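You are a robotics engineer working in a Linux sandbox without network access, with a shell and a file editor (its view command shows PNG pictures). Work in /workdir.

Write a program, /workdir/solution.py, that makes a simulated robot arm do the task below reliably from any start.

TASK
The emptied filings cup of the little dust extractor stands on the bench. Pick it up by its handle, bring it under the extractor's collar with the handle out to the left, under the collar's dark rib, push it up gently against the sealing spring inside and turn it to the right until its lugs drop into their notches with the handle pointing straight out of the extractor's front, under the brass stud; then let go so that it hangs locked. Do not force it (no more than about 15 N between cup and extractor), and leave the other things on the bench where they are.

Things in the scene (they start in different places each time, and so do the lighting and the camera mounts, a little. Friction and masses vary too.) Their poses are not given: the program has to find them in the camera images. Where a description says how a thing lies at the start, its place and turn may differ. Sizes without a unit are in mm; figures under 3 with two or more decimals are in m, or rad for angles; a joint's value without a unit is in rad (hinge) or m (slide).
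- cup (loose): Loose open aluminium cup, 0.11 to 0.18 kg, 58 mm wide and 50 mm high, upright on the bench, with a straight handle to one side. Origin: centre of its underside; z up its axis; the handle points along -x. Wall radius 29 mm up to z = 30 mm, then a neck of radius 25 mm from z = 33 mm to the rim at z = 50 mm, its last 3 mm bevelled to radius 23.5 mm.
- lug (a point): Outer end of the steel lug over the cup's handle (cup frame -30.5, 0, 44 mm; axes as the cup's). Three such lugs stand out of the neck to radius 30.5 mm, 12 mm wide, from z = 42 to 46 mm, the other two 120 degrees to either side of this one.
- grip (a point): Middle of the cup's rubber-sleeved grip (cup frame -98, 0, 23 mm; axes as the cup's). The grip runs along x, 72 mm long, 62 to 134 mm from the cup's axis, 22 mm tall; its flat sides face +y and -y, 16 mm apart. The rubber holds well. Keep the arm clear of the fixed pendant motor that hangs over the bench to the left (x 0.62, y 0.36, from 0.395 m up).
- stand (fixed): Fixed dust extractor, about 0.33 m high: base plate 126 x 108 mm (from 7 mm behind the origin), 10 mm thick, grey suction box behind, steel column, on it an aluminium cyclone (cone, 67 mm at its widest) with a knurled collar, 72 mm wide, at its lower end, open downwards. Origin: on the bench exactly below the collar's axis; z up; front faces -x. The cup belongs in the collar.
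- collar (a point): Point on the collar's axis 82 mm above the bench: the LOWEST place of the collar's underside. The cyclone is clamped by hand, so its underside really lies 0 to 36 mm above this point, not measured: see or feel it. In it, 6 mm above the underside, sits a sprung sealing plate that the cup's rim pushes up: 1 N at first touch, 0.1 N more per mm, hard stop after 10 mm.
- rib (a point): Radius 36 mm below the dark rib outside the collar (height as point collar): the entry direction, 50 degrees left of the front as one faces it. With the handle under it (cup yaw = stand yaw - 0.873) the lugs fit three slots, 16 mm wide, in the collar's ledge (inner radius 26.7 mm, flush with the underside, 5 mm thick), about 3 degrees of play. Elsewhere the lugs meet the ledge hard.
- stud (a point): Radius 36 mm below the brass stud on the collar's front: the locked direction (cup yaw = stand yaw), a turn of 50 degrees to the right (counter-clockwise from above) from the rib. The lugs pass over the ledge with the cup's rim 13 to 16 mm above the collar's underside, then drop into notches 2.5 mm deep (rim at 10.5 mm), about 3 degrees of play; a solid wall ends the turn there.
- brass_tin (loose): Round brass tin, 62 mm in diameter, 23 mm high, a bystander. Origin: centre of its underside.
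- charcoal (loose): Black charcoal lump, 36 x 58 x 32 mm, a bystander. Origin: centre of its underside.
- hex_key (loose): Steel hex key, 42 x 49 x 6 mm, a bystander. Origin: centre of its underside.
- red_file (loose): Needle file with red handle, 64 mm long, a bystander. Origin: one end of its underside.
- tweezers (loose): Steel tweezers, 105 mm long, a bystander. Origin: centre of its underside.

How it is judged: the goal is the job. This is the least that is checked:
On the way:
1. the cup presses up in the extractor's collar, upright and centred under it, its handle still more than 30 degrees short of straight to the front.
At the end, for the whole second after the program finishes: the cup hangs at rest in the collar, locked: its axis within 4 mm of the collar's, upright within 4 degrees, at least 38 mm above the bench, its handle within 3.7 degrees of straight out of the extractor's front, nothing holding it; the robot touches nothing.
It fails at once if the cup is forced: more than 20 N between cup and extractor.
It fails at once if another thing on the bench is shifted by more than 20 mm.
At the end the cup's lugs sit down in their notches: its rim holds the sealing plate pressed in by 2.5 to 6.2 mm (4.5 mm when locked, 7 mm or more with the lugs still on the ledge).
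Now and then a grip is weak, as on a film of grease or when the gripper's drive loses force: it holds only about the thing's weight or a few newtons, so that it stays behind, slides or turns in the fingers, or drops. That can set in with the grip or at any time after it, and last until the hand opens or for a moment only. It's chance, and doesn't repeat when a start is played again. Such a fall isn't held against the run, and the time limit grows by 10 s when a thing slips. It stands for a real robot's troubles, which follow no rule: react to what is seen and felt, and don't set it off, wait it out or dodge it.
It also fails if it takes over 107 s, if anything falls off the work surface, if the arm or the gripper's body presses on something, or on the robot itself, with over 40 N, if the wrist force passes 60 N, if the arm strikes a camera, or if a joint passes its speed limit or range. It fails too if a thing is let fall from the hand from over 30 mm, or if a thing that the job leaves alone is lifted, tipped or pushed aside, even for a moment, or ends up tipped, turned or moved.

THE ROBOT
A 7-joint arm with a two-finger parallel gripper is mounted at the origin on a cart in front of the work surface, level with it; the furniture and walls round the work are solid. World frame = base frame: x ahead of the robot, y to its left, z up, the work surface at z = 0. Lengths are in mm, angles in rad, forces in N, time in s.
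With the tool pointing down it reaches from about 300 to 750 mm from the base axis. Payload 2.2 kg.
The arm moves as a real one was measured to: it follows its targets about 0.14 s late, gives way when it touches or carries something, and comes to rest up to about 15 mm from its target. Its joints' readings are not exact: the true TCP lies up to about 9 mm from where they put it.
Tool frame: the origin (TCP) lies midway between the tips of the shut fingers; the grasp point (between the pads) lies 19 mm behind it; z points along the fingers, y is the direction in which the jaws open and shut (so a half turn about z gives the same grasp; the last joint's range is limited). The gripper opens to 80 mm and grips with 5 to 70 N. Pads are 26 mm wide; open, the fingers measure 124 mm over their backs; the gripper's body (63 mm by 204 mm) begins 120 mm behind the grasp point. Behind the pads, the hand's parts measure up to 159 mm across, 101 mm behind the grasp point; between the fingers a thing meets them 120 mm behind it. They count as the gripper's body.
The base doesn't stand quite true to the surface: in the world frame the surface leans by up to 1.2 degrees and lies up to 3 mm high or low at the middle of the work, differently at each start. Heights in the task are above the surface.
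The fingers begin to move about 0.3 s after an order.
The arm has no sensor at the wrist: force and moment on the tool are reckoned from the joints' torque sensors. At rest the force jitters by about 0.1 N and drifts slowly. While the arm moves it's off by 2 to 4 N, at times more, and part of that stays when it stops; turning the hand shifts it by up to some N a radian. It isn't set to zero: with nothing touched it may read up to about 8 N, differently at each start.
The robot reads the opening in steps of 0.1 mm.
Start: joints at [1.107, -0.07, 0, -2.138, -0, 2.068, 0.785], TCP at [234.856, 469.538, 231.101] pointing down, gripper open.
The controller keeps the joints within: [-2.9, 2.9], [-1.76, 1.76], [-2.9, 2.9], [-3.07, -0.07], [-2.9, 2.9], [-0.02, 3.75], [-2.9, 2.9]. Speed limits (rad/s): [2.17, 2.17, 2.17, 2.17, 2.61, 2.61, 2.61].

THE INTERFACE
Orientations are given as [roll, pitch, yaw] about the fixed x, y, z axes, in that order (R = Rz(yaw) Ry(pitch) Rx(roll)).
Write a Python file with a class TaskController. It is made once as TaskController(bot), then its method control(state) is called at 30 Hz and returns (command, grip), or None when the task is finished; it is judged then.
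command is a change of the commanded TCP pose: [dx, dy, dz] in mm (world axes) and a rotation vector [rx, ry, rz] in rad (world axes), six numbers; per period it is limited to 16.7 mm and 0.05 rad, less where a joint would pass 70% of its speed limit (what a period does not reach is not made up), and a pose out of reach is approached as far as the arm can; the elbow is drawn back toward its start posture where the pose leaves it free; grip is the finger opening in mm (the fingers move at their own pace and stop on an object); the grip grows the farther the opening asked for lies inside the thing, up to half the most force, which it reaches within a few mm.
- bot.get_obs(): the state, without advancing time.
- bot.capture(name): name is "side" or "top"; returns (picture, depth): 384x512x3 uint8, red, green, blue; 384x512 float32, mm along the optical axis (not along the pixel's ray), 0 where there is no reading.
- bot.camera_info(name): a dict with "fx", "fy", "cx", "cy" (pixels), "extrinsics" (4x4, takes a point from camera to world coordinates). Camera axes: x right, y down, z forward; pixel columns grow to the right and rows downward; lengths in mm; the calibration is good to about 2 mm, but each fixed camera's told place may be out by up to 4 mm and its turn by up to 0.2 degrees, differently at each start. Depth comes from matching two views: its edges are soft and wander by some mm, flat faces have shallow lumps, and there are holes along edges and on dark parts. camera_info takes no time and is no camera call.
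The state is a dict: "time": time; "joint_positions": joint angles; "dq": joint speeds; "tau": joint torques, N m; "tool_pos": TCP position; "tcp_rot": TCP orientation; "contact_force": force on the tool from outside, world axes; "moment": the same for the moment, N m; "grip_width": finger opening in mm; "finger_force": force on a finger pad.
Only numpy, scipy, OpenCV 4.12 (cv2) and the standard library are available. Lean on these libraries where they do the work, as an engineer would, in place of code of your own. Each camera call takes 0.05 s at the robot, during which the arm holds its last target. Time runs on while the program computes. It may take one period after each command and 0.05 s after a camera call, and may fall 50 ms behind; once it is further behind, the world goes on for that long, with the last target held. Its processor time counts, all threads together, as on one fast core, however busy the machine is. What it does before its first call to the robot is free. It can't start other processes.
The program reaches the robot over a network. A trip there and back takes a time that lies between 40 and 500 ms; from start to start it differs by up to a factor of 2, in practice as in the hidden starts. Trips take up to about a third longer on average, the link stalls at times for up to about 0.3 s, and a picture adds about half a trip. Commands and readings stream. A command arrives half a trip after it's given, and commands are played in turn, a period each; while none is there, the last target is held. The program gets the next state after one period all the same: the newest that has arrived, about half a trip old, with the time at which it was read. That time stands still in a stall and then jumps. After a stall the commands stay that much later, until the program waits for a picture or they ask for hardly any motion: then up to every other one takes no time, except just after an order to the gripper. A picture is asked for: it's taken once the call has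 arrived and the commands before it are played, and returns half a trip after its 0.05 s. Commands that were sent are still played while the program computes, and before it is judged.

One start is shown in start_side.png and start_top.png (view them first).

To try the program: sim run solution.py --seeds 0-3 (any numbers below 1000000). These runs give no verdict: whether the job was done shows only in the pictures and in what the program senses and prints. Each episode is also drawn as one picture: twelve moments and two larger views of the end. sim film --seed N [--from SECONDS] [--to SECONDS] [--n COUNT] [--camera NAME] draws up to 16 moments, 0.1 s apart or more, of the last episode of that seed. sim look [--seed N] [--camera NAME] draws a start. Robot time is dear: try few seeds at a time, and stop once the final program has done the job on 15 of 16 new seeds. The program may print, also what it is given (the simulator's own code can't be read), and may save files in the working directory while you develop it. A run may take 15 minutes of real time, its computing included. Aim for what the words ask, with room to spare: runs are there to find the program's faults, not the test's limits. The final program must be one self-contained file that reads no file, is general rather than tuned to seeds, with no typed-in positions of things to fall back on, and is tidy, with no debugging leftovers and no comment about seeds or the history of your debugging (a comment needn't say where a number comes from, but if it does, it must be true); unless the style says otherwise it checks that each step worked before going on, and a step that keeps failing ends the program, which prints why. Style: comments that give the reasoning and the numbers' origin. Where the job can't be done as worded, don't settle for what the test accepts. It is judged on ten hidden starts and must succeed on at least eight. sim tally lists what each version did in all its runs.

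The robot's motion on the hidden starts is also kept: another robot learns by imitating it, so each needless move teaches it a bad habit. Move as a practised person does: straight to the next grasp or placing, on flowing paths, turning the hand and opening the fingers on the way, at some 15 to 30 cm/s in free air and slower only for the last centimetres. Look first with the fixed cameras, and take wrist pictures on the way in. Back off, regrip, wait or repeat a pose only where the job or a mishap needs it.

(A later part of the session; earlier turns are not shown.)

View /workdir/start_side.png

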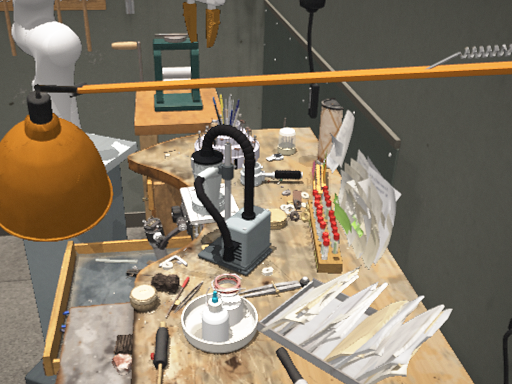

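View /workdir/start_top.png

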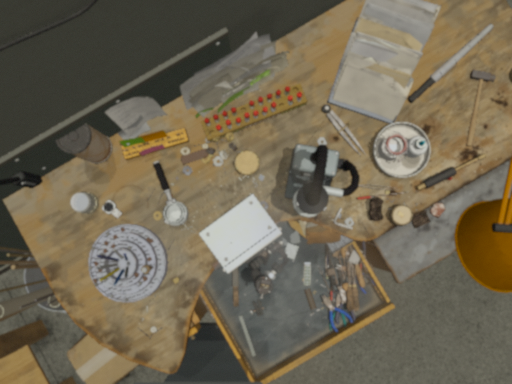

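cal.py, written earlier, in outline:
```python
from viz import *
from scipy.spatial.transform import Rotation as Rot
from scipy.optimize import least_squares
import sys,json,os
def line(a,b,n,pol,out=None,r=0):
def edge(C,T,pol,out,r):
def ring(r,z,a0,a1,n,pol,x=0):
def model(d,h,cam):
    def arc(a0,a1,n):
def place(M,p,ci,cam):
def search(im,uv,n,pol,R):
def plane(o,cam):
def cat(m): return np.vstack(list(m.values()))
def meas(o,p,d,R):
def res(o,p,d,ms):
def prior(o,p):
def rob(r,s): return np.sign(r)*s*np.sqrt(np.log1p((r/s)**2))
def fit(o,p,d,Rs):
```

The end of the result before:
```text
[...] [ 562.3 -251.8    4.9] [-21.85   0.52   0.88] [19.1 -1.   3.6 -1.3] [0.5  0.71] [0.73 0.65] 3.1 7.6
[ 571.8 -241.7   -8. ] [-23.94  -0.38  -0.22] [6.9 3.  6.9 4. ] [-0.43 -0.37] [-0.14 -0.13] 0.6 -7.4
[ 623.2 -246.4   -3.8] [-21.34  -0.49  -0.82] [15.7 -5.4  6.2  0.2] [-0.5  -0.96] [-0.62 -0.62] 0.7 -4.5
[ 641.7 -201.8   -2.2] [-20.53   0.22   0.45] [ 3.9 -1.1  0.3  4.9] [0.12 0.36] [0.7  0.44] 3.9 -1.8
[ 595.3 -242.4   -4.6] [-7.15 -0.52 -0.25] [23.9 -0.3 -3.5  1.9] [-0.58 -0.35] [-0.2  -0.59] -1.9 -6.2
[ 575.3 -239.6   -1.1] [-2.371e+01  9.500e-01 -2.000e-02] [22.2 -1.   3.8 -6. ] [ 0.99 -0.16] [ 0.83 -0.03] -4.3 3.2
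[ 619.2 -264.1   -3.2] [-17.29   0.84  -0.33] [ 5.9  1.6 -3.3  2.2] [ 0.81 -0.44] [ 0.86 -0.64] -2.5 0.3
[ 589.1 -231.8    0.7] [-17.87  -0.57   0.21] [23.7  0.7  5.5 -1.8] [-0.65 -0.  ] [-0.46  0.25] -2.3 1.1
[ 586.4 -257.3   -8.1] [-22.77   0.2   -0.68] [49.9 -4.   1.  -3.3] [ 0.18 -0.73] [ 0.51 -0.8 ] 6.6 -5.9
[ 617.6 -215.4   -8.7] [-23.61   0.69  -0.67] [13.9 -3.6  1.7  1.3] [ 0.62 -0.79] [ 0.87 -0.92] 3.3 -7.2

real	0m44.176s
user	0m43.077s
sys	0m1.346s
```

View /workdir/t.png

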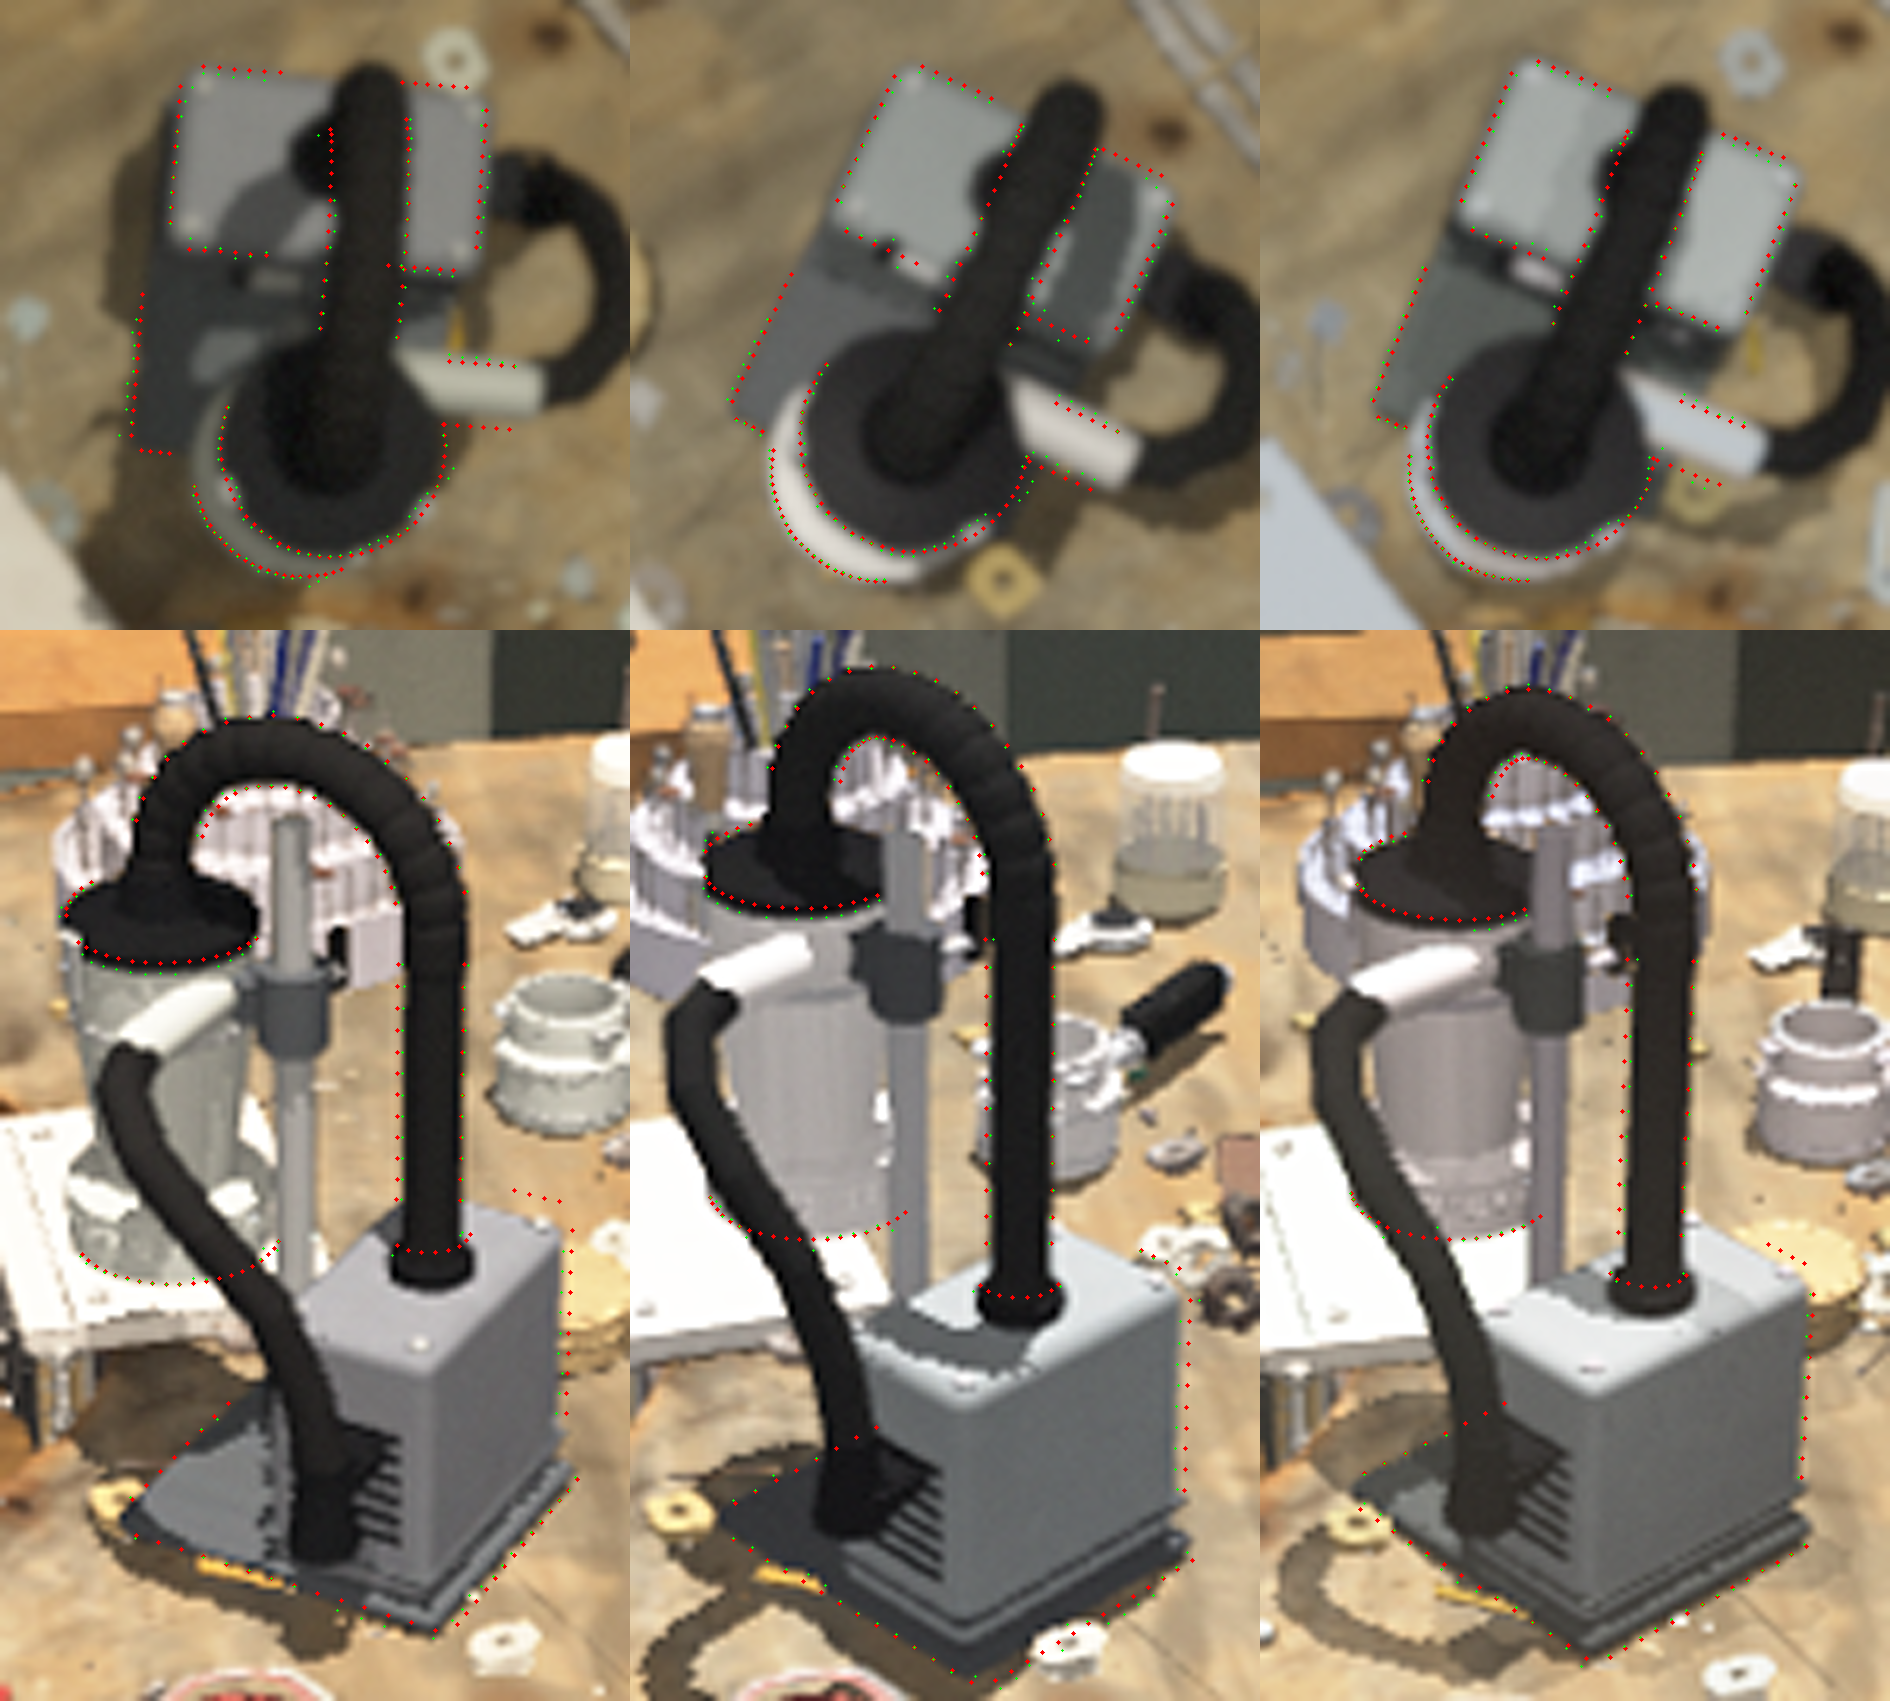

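```bash
cd /workdir; cat > cal2.py <<'E'
import os;os.environ['OMP_NUM_THREADS']='1'
from cal import *
P=np.load('P.npy');P[:,6]=np.clip(P[:,6],0,36)
if not os.path.exists('dims.json'):
    dims.update(box_z=102,box_zs=100,foot_z=104,pipe_x=23,box_y=49,box_xt=126,box_yt=48,lid_lo=118,arc_r=10.5,hose_r=10);P[18,6]=30
keys=[k for k in dims if k not in('base_x1','base_z','col_zt')]
d0=dict(dims);sc=np.array([.05,.05,.05,.0005,.0005,.0005,.05,.05,.05,.05,.0005,.0005,.0005])
for R in(4,3,3,2.5,2,2,2,1.5,1.5,1.5):
    H=np.eye(len(keys))*.05;b=np.array([.05*(d0[k]-dims[k]) for k in keys]);S=[];allr=[]
    for o,p in zip(D,P):
        ms=meas(o,p,dims,R);f=lambda p,d:np.r_[res(o,p,d,ms),prior(o,p)]
        r=f(p,dims);w=np.ones(len(r));w[:-9]=1/np.sqrt(1+(r[:-9]/(R/4))**2);allr.append(r[:-9])
        A=np.stack([(f(p+np.eye(13)[i]*sc[i],dims)-r)/sc[i] for i in range(13)],1)*w[:,None]
        B=np.stack([(f(p,{**dims,k:dims[k]+.05})-r)/.05 for k in keys],1)*w[:,None];r=r*w
        Ap=np.linalg.pinv(A);Bq=B-A@(Ap@B);H+=Bq.T@Bq;b-=Bq.T@r;S.append((Ap,B,r))
    dd=np.linalg.solve(H,b)
    for k,x in zip(keys,dd):dims[k]+=x
    for p,(Ap,B,r) in zip(P,S):p-=Ap@(r+B@dd)
print({k:round(float(v),1) for k,v in dims.items()})
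json.dump(dims,open('dims.json','w'));np.save('P.npy',P)
np.set_printoptions(suppress=True,linewidth=150)
for o,p in zip(D,P):print(p[:3].round(1),np.degrees(p[3:6]).round(2),p[6:10].round(1),np.degrees([o['pl'][1],-o['pl'][0]]).round(2))
allr=np.array(allr);i=0
for c in('top','side'):
    for k,m in model(dims,0,c).items():
        r=allr[:,i:i+len(m)];i+=len(m);md=np.median(r,1);print(c,k,'bias %.2f between %.2f mad %.2f'%(md.mean(),md.std(),np.median(abs(r))),np.median(r,0).round(1))
draw(P,dims,(1,10,18))
E
time python3 cal2.py
```

View /workdir/t.png

```text
{'lid_r': 32.8, 'lid_z': 120.7, 'lid_lo': 114.7, 'hose_r': 9.7, 'hose_x': 101.5, 'arc_z': 138.8, 'arc_h': 49.3, 'arc_r': 10.6, 'box_x0': 68.0, 'box_x1': 125.0, 'box_y': 49.9, 'box_z': 105.4, 'box_yt': 50.5, 'box_xt': 125.9, 'pipe_x': 24.0, 'pipe_z': 102.3, 'pipe_r': 7.8, 'col_x': 47.0, 'col_r': 6.0, 'col_zt': 8.0, 'base_z': 5.0, 'foot_z': 106.8, 'foot_r': 14.0, 'base_x1': 133.0, 'box_zs': 104.2}
[ 594.2 -242.3   -2.4] [-6.65  0.12  0.78] [12.7  3.7 -2.4  0.4] [0.11 0.68]
[ 619.  -246.    -0.7] [-14.24   0.05  -1.04] [ 4.3  3.5  1.3 -3.6] [ 0.05 -0.92]
[ 625.9 -235.3    3.2] [-25.62   0.53  -0.1 ] [30.3 -4.1  5.7 -2.5] [ 0.54 -0.11]
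[ 567.5 -249.5    0.9] [-23.65   0.96  -0.25] [22.1 -2.9  2.5 -3.1] [ 0.84 -0.28]
[ 592.1 -218.4   -2. ] [-24.14  -0.23   0.77] [23.4  2.2 -1.4  4.8] [-0.29  0.86]
[ 615.8 -200.9   -0.1] [-19.99   0.87  -0.07] [ 2.8 -1.8  1.7 -0.3] [0.89 0.  ]
[ 618.2 -238.6    1.3] [-18.11   0.06   0.64] [36.1  1.5  6.6  0.1] [0.06 0.69]
[ 629.5 -229.5    0.5] [-9.7  -0.14  0.33] [35.   2.6 -0.7 -4.1] [-0.26  0.41]
[ 580.4 -257.6    0.3] [-9.96 -0.4   0.66] [26.3 -9.6  0.7  0.9] [-0.46  0.6 ]
[ 613.1 -238.9   -0.4] [-20.93   0.96  -0.9 ] [13.  -5.   3.6 -2.1] [ 0.93 -0.96]
[ 562.5 -251.3    5.4] [-22.51   0.53   0.75] [19.6 -1.   1.3 -0.6] [0.5  0.71]
[ 572.4 -240.9   -6.1] [-24.75  -0.39  -0.42] [6.5 4.  3.  4.9] [-0.43 -0.37]
[ 624.1 -246.1   -1.1] [-22.18  -0.56  -1.  ] [14.3 -5.3  2.3  0.7] [-0.5  -0.96]
[ 641.9 -201.8   -0.1] [-20.74   0.16   0.31] [ 4.1 -3.5  1.6  2.1] [0.12 0.36]
[ 595.7 -241.7   -3.9] [-8.09 -0.49 -0.44] [24.  -1.1 -4.2  1.6] [-0.58 -0.35]
[ 575.8 -238.9   -1. ] [-24.56   0.92  -0.15] [21.4  0.1  0.3 -3.4] [ 0.99 -0.16]
[ 619.7 -263.4   -1.2] [-18.2    0.78  -0.46] [ 9.2 -0.8 -2.6 -2.6] [ 0.81 -0.44]
[ 589.7 -231.7    2.8] [-18.61  -0.67   0.02] [23.4  1.   2.7 -2. ] [-0.65 -0.  ]
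[ 587.4 -257.7   -6.8] [-23.7    0.24  -0.8 ] [34.9 -2.8 -5.6  0.4] [ 0.18 -0.73]
[ 618.3 -214.8   -7. ] [-24.5    0.65  -0.89] [12.7 -2.5 -3.4  3.7] [ 0.62 -0.79]
top lid bias 0.04 between 0.15 mad 0.36 [-0.  -0.2 -0.2 -0.2 -0.2 -0.1 -0.1 -0.5 -0.8 -0.8 -0.1  0.4  0.3  0.2  0.4  0.6  0.6  0.5  0.4  0.3  0.3  0.4  0.2  0.1  0.  -0.  -0.2 -0.2 -0.3
 -0.6 -0.8 -0.8 -0.6 -0.   0.4  0.2  0.2  0.3  0.3  0.2]
top collar bias -0.10 between 0.11 mad 0.16 [-0.2 -0.  -0.1 -0.1 -0.1 -0.1 -0.1 -0.2 -0.1  0.  -0.  -0.1 -0.1 -0.2 -0.2 -0.3 -0.2  0.  -0.  -0.  -0.  -0.  -0.  -0. ]
top arc bias 0.03 between 0.10 mad 0.15 [ 0.2 -0.   0.1  0.1 -0.2 -0.2 -0.3  0.   0.   0.   0.   0.2  0.   0.4  0.2  0.2  0.2  0.1  0.2 -0.  -0.1 -0.1 -0.2  0.  -0.1  0.1  0.  -0.1  0.
  0.   0.1  0. ]
top baseL bias 0.26 between 0.18 mad 0.25 [0.3 0.2 0.3 0.3 0.3 0.2 0.3 0.2 0.2 0.3 0.3 0.1]
top baseF bias 0.51 between 0.37 mad 0.51 [0.4 0.5 0.6 0.3]
top boxL bias -0.05 between 0.21 mad 0.23 [-0.2  0.   0.  -0.   0.   0.   0.1 -0.1 -0.5 -0.8]
top boxR bias 0.17 between 0.27 mad 0.49 [-0.3 -0.   0.4  0.5  0.5  0.5  0.5 -0.1 -0.6 -0.5]
top boxB bias -0.02 between 0.15 mad 0.16 [ 0.   0.  -0.  -0.   0.   0.2  0.  -0.1 -0.1 -0.1 -0.1 -0. ]
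top boxF bias -0.03 between 0.10 mad 0.20 [-0.4 -0.5 -0.2 -0.1 -0.  -0.1 -0.  -0.1  0.   0.2  0.2  0. ]
top pipe bias -0.01 between 0.24 mad 0.29 [ 0.2  0.  -0.   0.  -0.1 -0.1  0.3  0.2 -0.2 -0.2 -0.1 -0.2]
side lidF bias 0.01 between 0.07 mad 0.11 [-0.3 -0.   0.2 -0.  -0.   0.  -0.   0.   0.   0.2  0.3  0.1  0.  -0.1 -0.2 -0.3]
side lidB bias 0.04 between 0.17 mad 0.16 [ 0.1 -0.   0.   0.   0.  -0. ]
side collar bias -0.00 between 0.04 mad 0.13 [-0.3 -0.2 -0.1  0.   0.   0.1  0.1  0.   0.   0.   0.   0.   0.   0.   0.   0.  -0.  -0.  -0.  -0. ]
side arc bias -0.01 between 0.06 mad 0.17 [ 0.  -0.1 -0.1  0.1  0.   0.1  0.2 -0.   0.2  0.1 -0.   0.1  0.  -0.1 -0.  -0.2 -0.1  0.  -0.3  0.  -0.   0.  -0.1 -0.1  0.   0.1  0.2  0.1 -0.
  0.   0.   0.  -0.1 -0.   0.1 -0.1 -0.  -0.1 -0.2 -0.1]
side hose bias -0.00 between 0.05 mad 0.10 [ 0.   0.  -0.  -0.   0.  -0.   0.  -0.   0.  -0.  -0.   0.  -0.  -0.1 -0.  -0.  -0.  -0.  -0.   0.  -0.1  0.1  0.   0.2]
side foot bias -0.04 between 0.21 mad 0.13 [ 0.1 -0.   0.  -0.  -0.  -0.  -0.  -0. ]
side boxV bias -0.02 between 0.15 mad 0.16 [ 0.1  0.   0.1  0.  -0.   0.  -0.1 -0.  -0.1  0.1]
side boxT bias 0.03 between 0.19 mad 0.25 [-0.1  0.1 -0.  -0.1]
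side baseB bias -0.03 between 0.30 mad 0.27 [-0.4 -0.2 -0.1 -0.2 -0.2 -0.1 -0.1 -0.1 -0.  -0.1  0.  -0.   0.1 -0.1]
side baseR bias -0.02 between 0.22 mad 0.31 [ 0.   0.1  0.  -0.1 -0.2 -0.1  0.  -0.2 -0.1 -0.3 -0.2 -0.1  0.1  0.3]
side baseF bias -0.11 between 0.17 mad 0.11 [-0.1 -0.2  0.  -0.  -0.1  0.   0.   0. ]

real	0m41.242s
user	0m39.957s
sys	0m0.865s
```

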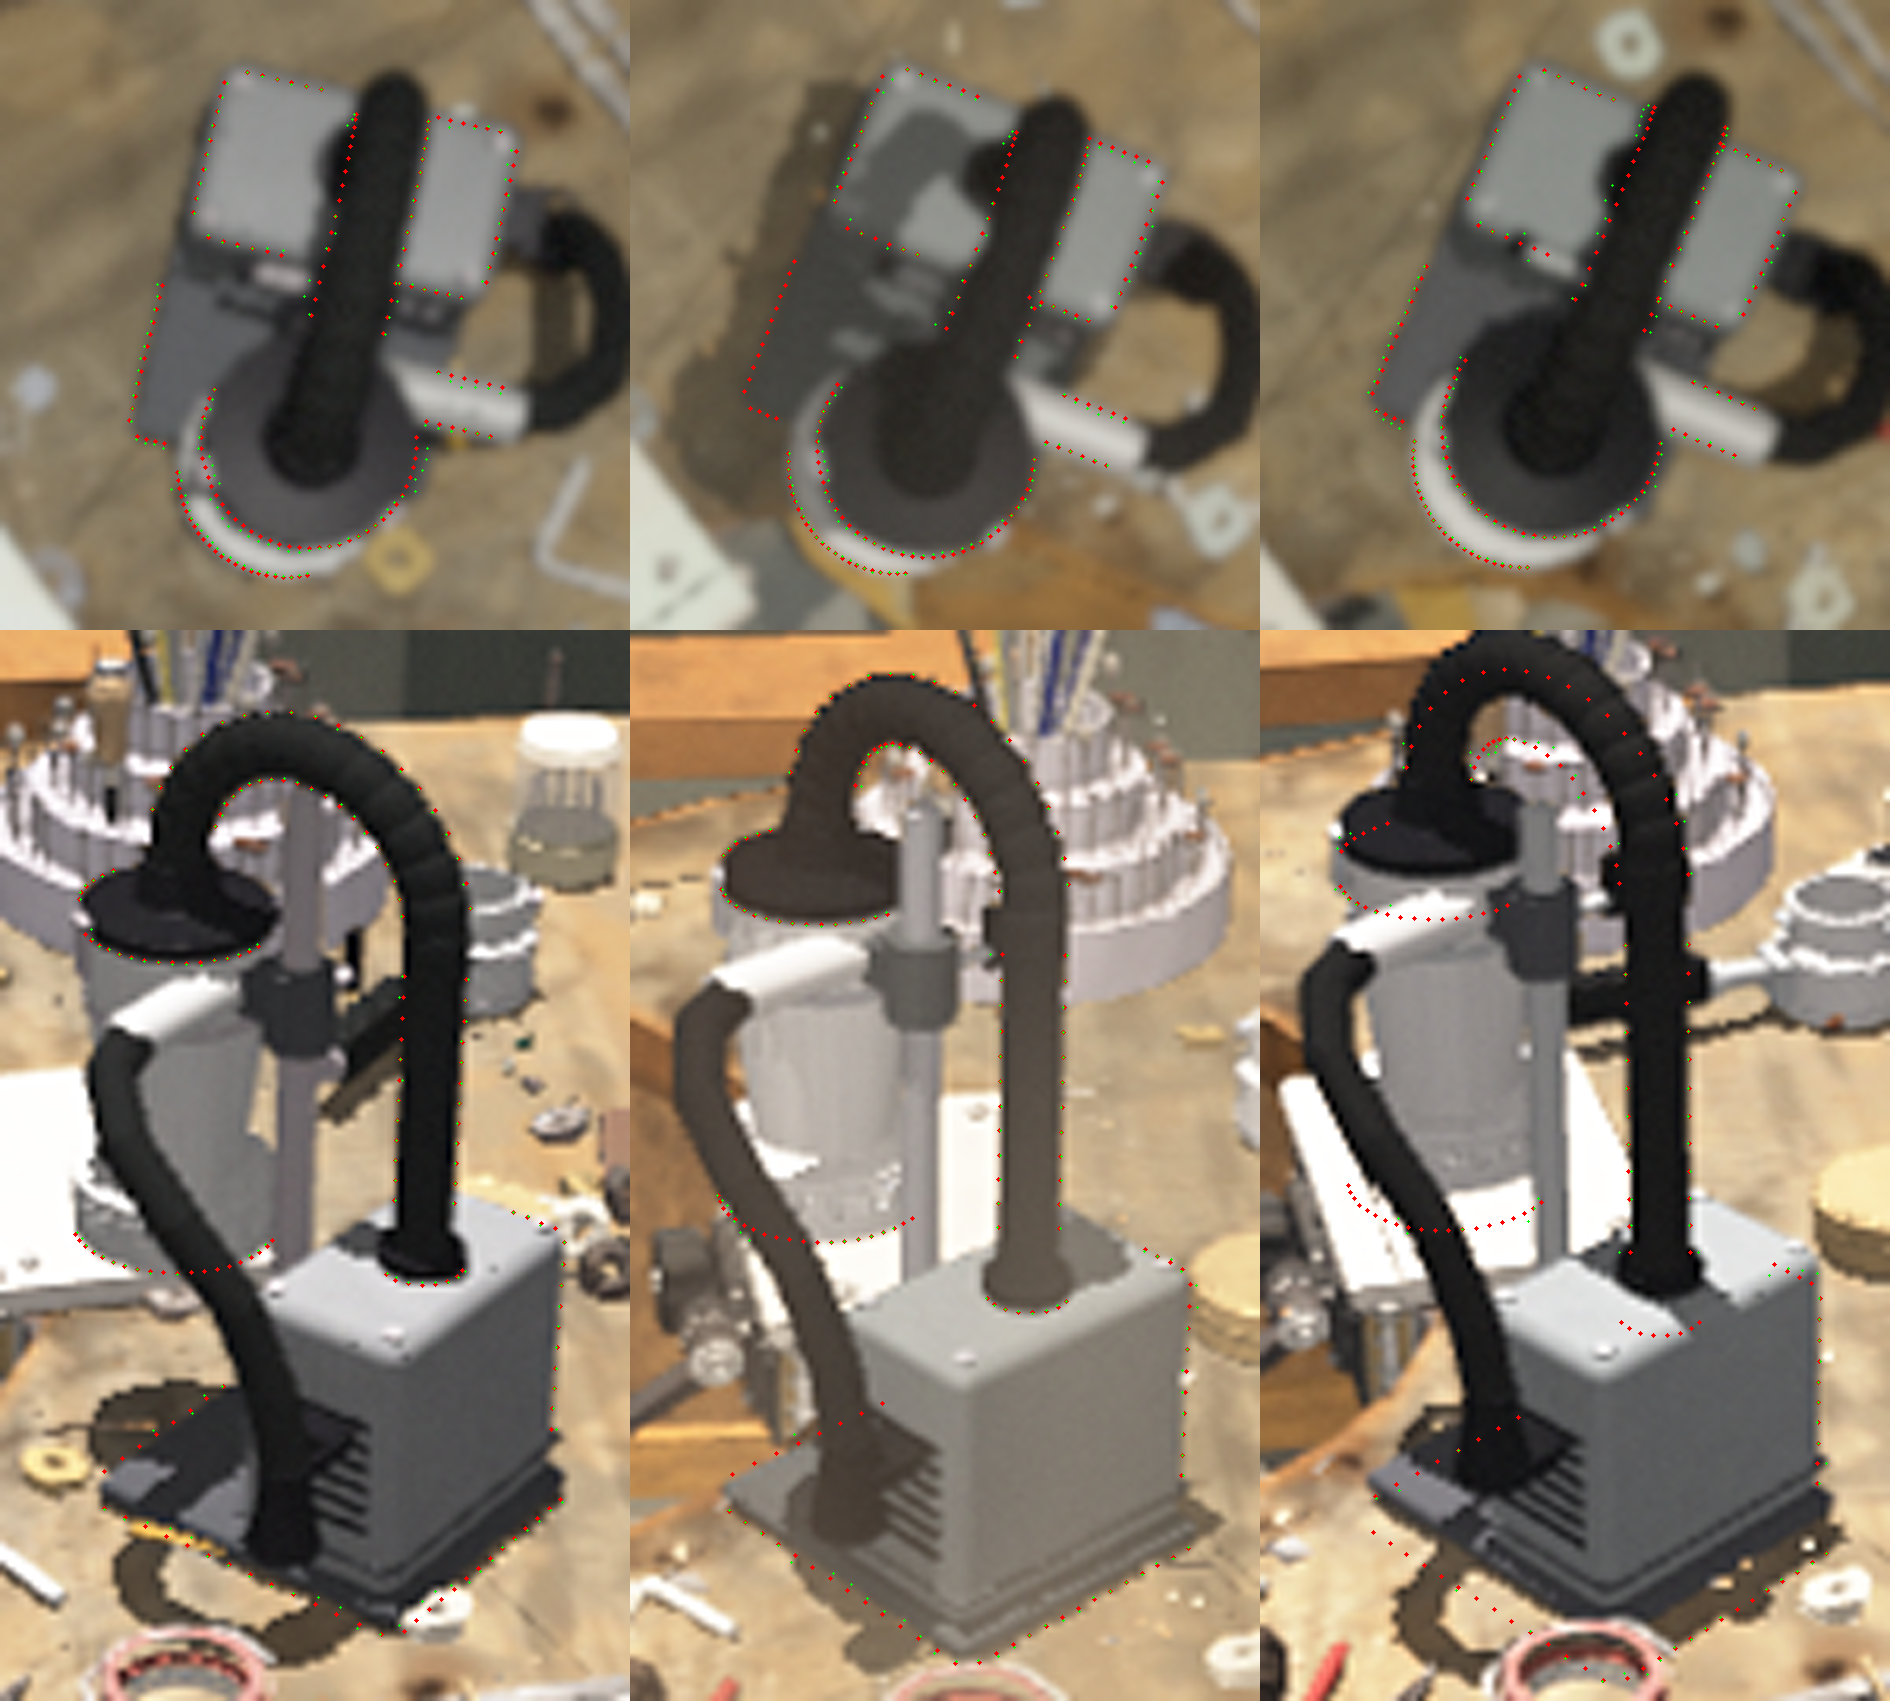

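```bash
cd /workdir; cat > v5.py <<'E'
from cal import *
T=[];Hs=[]
for o in D:
    im,d=o['top'][0];ci=o['top_i'];P=cloud(d,ci);H=P[...,2]-((P[...,:2]-[600,-100])@o['pl'][:2]+o['pl'][2])
    m=(d>0)&(abs(P[...,0]-620)<90)&(abs(P[...,1]-100)<130)&(H>22)&(H<70)&(im.mean(2)>90)
    b=cv2.GaussianBlur(m.astype('f4'),(0,0),9);v,u=np.unravel_index(b.argmax(),b.shape)
    T.append(cv2.resize(im[v-22:v+22,u-22:u+22,::-1],None,fx=9,fy=9,interpolation=cv2.INTER_CUBIC))
    k=(d>0)&(P[...,0]>350)&(P[...,0]<800)&(abs(P[...,1])<400)
    g=np.full((113,200),np.nan);g[((800-P[k][:,0])/4).astype(int),((400-P[k][:,1])/4).astype(int)]=H[k];Hs.append(g)
cv2.imwrite('t.png',np.vstack([np.hstack(T[i:i+5]) for i in range(0,20,5)]))
M=np.nanmedian(Hs,0);np.set_printoptions(linewidth=250)
print('   ',np.arange(400,-400,-20));
for i in range(0,113,5):print(800-4*i,' '.join('%4.0f'%x for x in M[i,::5]))
E
python3 v5.py 2>/dev/null
```

View /workdir/t.png

```text
    [ 400  380  360  340  320  300  280  260  240  220  200  180  160  140  120  100   80   60   40   20    0  -20  -40  -60  -80 -100 -120 -140 -160 -180 -200 -220 -240 -260 -280 -300 -320 -340 -360 -380]
800  nan  nan  nan  nan  nan  nan  nan  nan  nan  638  342  249  182  152    5   -1   -3   -2   -3   -3    1   32   34   30   40   45   33   21   10   -1   -0   -3   -2   -2   -1   -1   -0    5    3   -0
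780  nan  nan  nan  nan  nan  nan  nan  nan  480  253   36  129  131   95   22   18    7    8   14   -4   -4   20   26   41   30   17    0   -3   -2   -2   -1   -1   -1   -0    0   -1   -0    0    4    1
760  nan  nan  nan  nan  nan  nan  358  264  216    5    9   51   68   49   42   36   25   22   22    1   -3   11   17    6   10   -3   -2   -1   -2    0   -1    2   -1   -1    1    1    0   -3    1    3
740  nan  nan  nan  nan  nan  259  241  178  176    9    3   31   28   27   29   29   17    3    1    0   -1    5    0   -1    9   -0   -1   -2   -3   -2    0   10   78   27   40   12    5   -1   -1    1
720  nan  nan  nan  264  245  161  175  176  176    3    1   20   22   24    5    0   -4   -1    3    6    9    7    5   11    2    4    4    0   -3   -0    2   68  105  112  105   59   27    9    2   -2
700  nan  265  246    2   -3    0    3   20    4   -1   -2    0   -3   -3   -2    0   -0   -3    2    3   -2    1    4    8   16   18    8   -0   -0    0    2   36  106  112  105  106   83   27   -0    1
680  181   11   -1   -2   -1   -2   -1   -2   -2   -2   -2   -1   -2   -1   -1   -1   -1   -2    1   -0   -2   -2   -1   10   15   20    7    0   -0    0    6   19  105  117  113   99   77   12    7    4
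660  154   -1   -2   -2   -0   -2   -1   -0   -2   -1   -1    1    0    0   -2   -1   -0    1   -0   -1   -1   -2   -1   -1    3    3    2    1   -0   -0    5   16  142  211  123   54   54   15    5    3
640    6   -0   -1   -2   -3   -1   -3   -3   -1   -1   -1   -1    1    4    1    4    0   -0   -2   -1   -2   -3   -3   -0   -1   -0   -0   -2   -0    2    7   54  238  244  198  107   76   88    7    1
620   -3   -2   -2   -1   10   35   52    8   -3   -3   -1   -0    0    0    3    2    4    2    0    1    0   -2   -2    0   -1   -2   -0    2   -1   -1   11  207  259  227  193   40   23    1   -1    2
600   -1   -0    0   -2   15   51   69   63    0    6   -1   -2   -1   -1    2    1    4    1    1   -1    1   -2   -2   -1   -1    4   11   11    2    0    4   34  221  215   33    4    2   -2    1   -3
580   -1   -0   -3   -2    2   28   57   20    3    6    1   -1   -1   -2   -2    4    1    0    1   -1   -2   -1   -1    1    7   14   11   13    8    2    4   12  108    7    5    3    0   -2    1   -1
560   -2   -2   -2   -1   -1   -0    1    0   -2    2   -0   -1   -1   -2   -2    1    1   -1    1   -1   -0   -1    2   11   13   13   12   13   13    6   -1   -9    2   -8   -1    1   -1   -0    3   -0
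540    1   -2   -2   -3   -2   -2   -2   -1    1   12   28   41   32   20    0   -0   -1    0    1    2   -2    3   12   13   12   12   12   13   14   12  -20 -229 -234 -216 -152 -100  -10   -1    0    2
520    0   -0   -3   -3   -4   -1   -2    2   20   42   54   61   58   48   41    8    1   -0   -2    2    3   13   14   13   12   13   14   15   12   11  -19 -228 -248 -244 -204 -142 -142 -137  -57   -3
500    0    0   -1   -2    0   -1   -2   13   37   62   75   84   82   73   61   42    2   -0   -2   -0    0    7   12   13   12   14   15   15   11  -16  -52 -216 -246 -250 -238 -172 -178 -174 -186 -199
480   -1   -2   -1   -1   -2   -1   -1   26   50   80   96  105   99   92   68   44   31   -0   -3   -0    0   -0   10   14   13   13   12   10  -22  -23  -25 -202 -246 -251 -249 -242 -243 -230 -211 -213
460   -9   -1   -3   -2   -2   -1    5   35   60   91  117   95   92   89   85   62   36   -1   -1   -1   -1   -1    3   15   14   12    3  -18  -52 -221 -231  -86 -239 -248 -249 -248 -250 -244 -230 -238
440  -21   -2   -2   -2   -1   -3    5   39   62   99  122   96   95   92  101  109   37   -2   -1   -1    0   -0  -17  -18    3  -32  -80  -20 -157 -233 -205 -125 -229 -250 -247 -249 -249 -248 -244 -246
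420  -46   -7    0   -2    1   -1    1   33   57   80  102  109  104   92   82   46   24   -1   -1   -0    2   -8 -215 -114 -172 -240 -211 -161 -227  -96 -106 -225 -251 -249 -246 -248 -251 -241 -238 -240
400  -86  -23   -5    0   -0   -0   -2   16   44   56   69   80   78   67   57   36    2    2    1    0    0 -239 -242 -237 -241 -247 -237  -98  -50  -80 -222 -243 -248 -248 -244 -250 -250 -247 -239 -242
380  nan  -43  -20   -0    0   -1   -1    1   19   39   53   53   51   45   37    5    1    1   -1    0  -59 -247 -247 -247 -244 -244 -243  -89  -51  -75 -245 -248 -249 -249 -244 -248 -249 -248 -239 -241
360  nan  nan  -41   -8   -1   -4   -1   -1    1    9   26   33   34   13    2    1   -0    1   -1   -1 -241 -246 -248 -250 -244 -246 -250 -215  -86 -211 -248 -248 -248 -248 -244 -246 -250 -247 -240 -232
```

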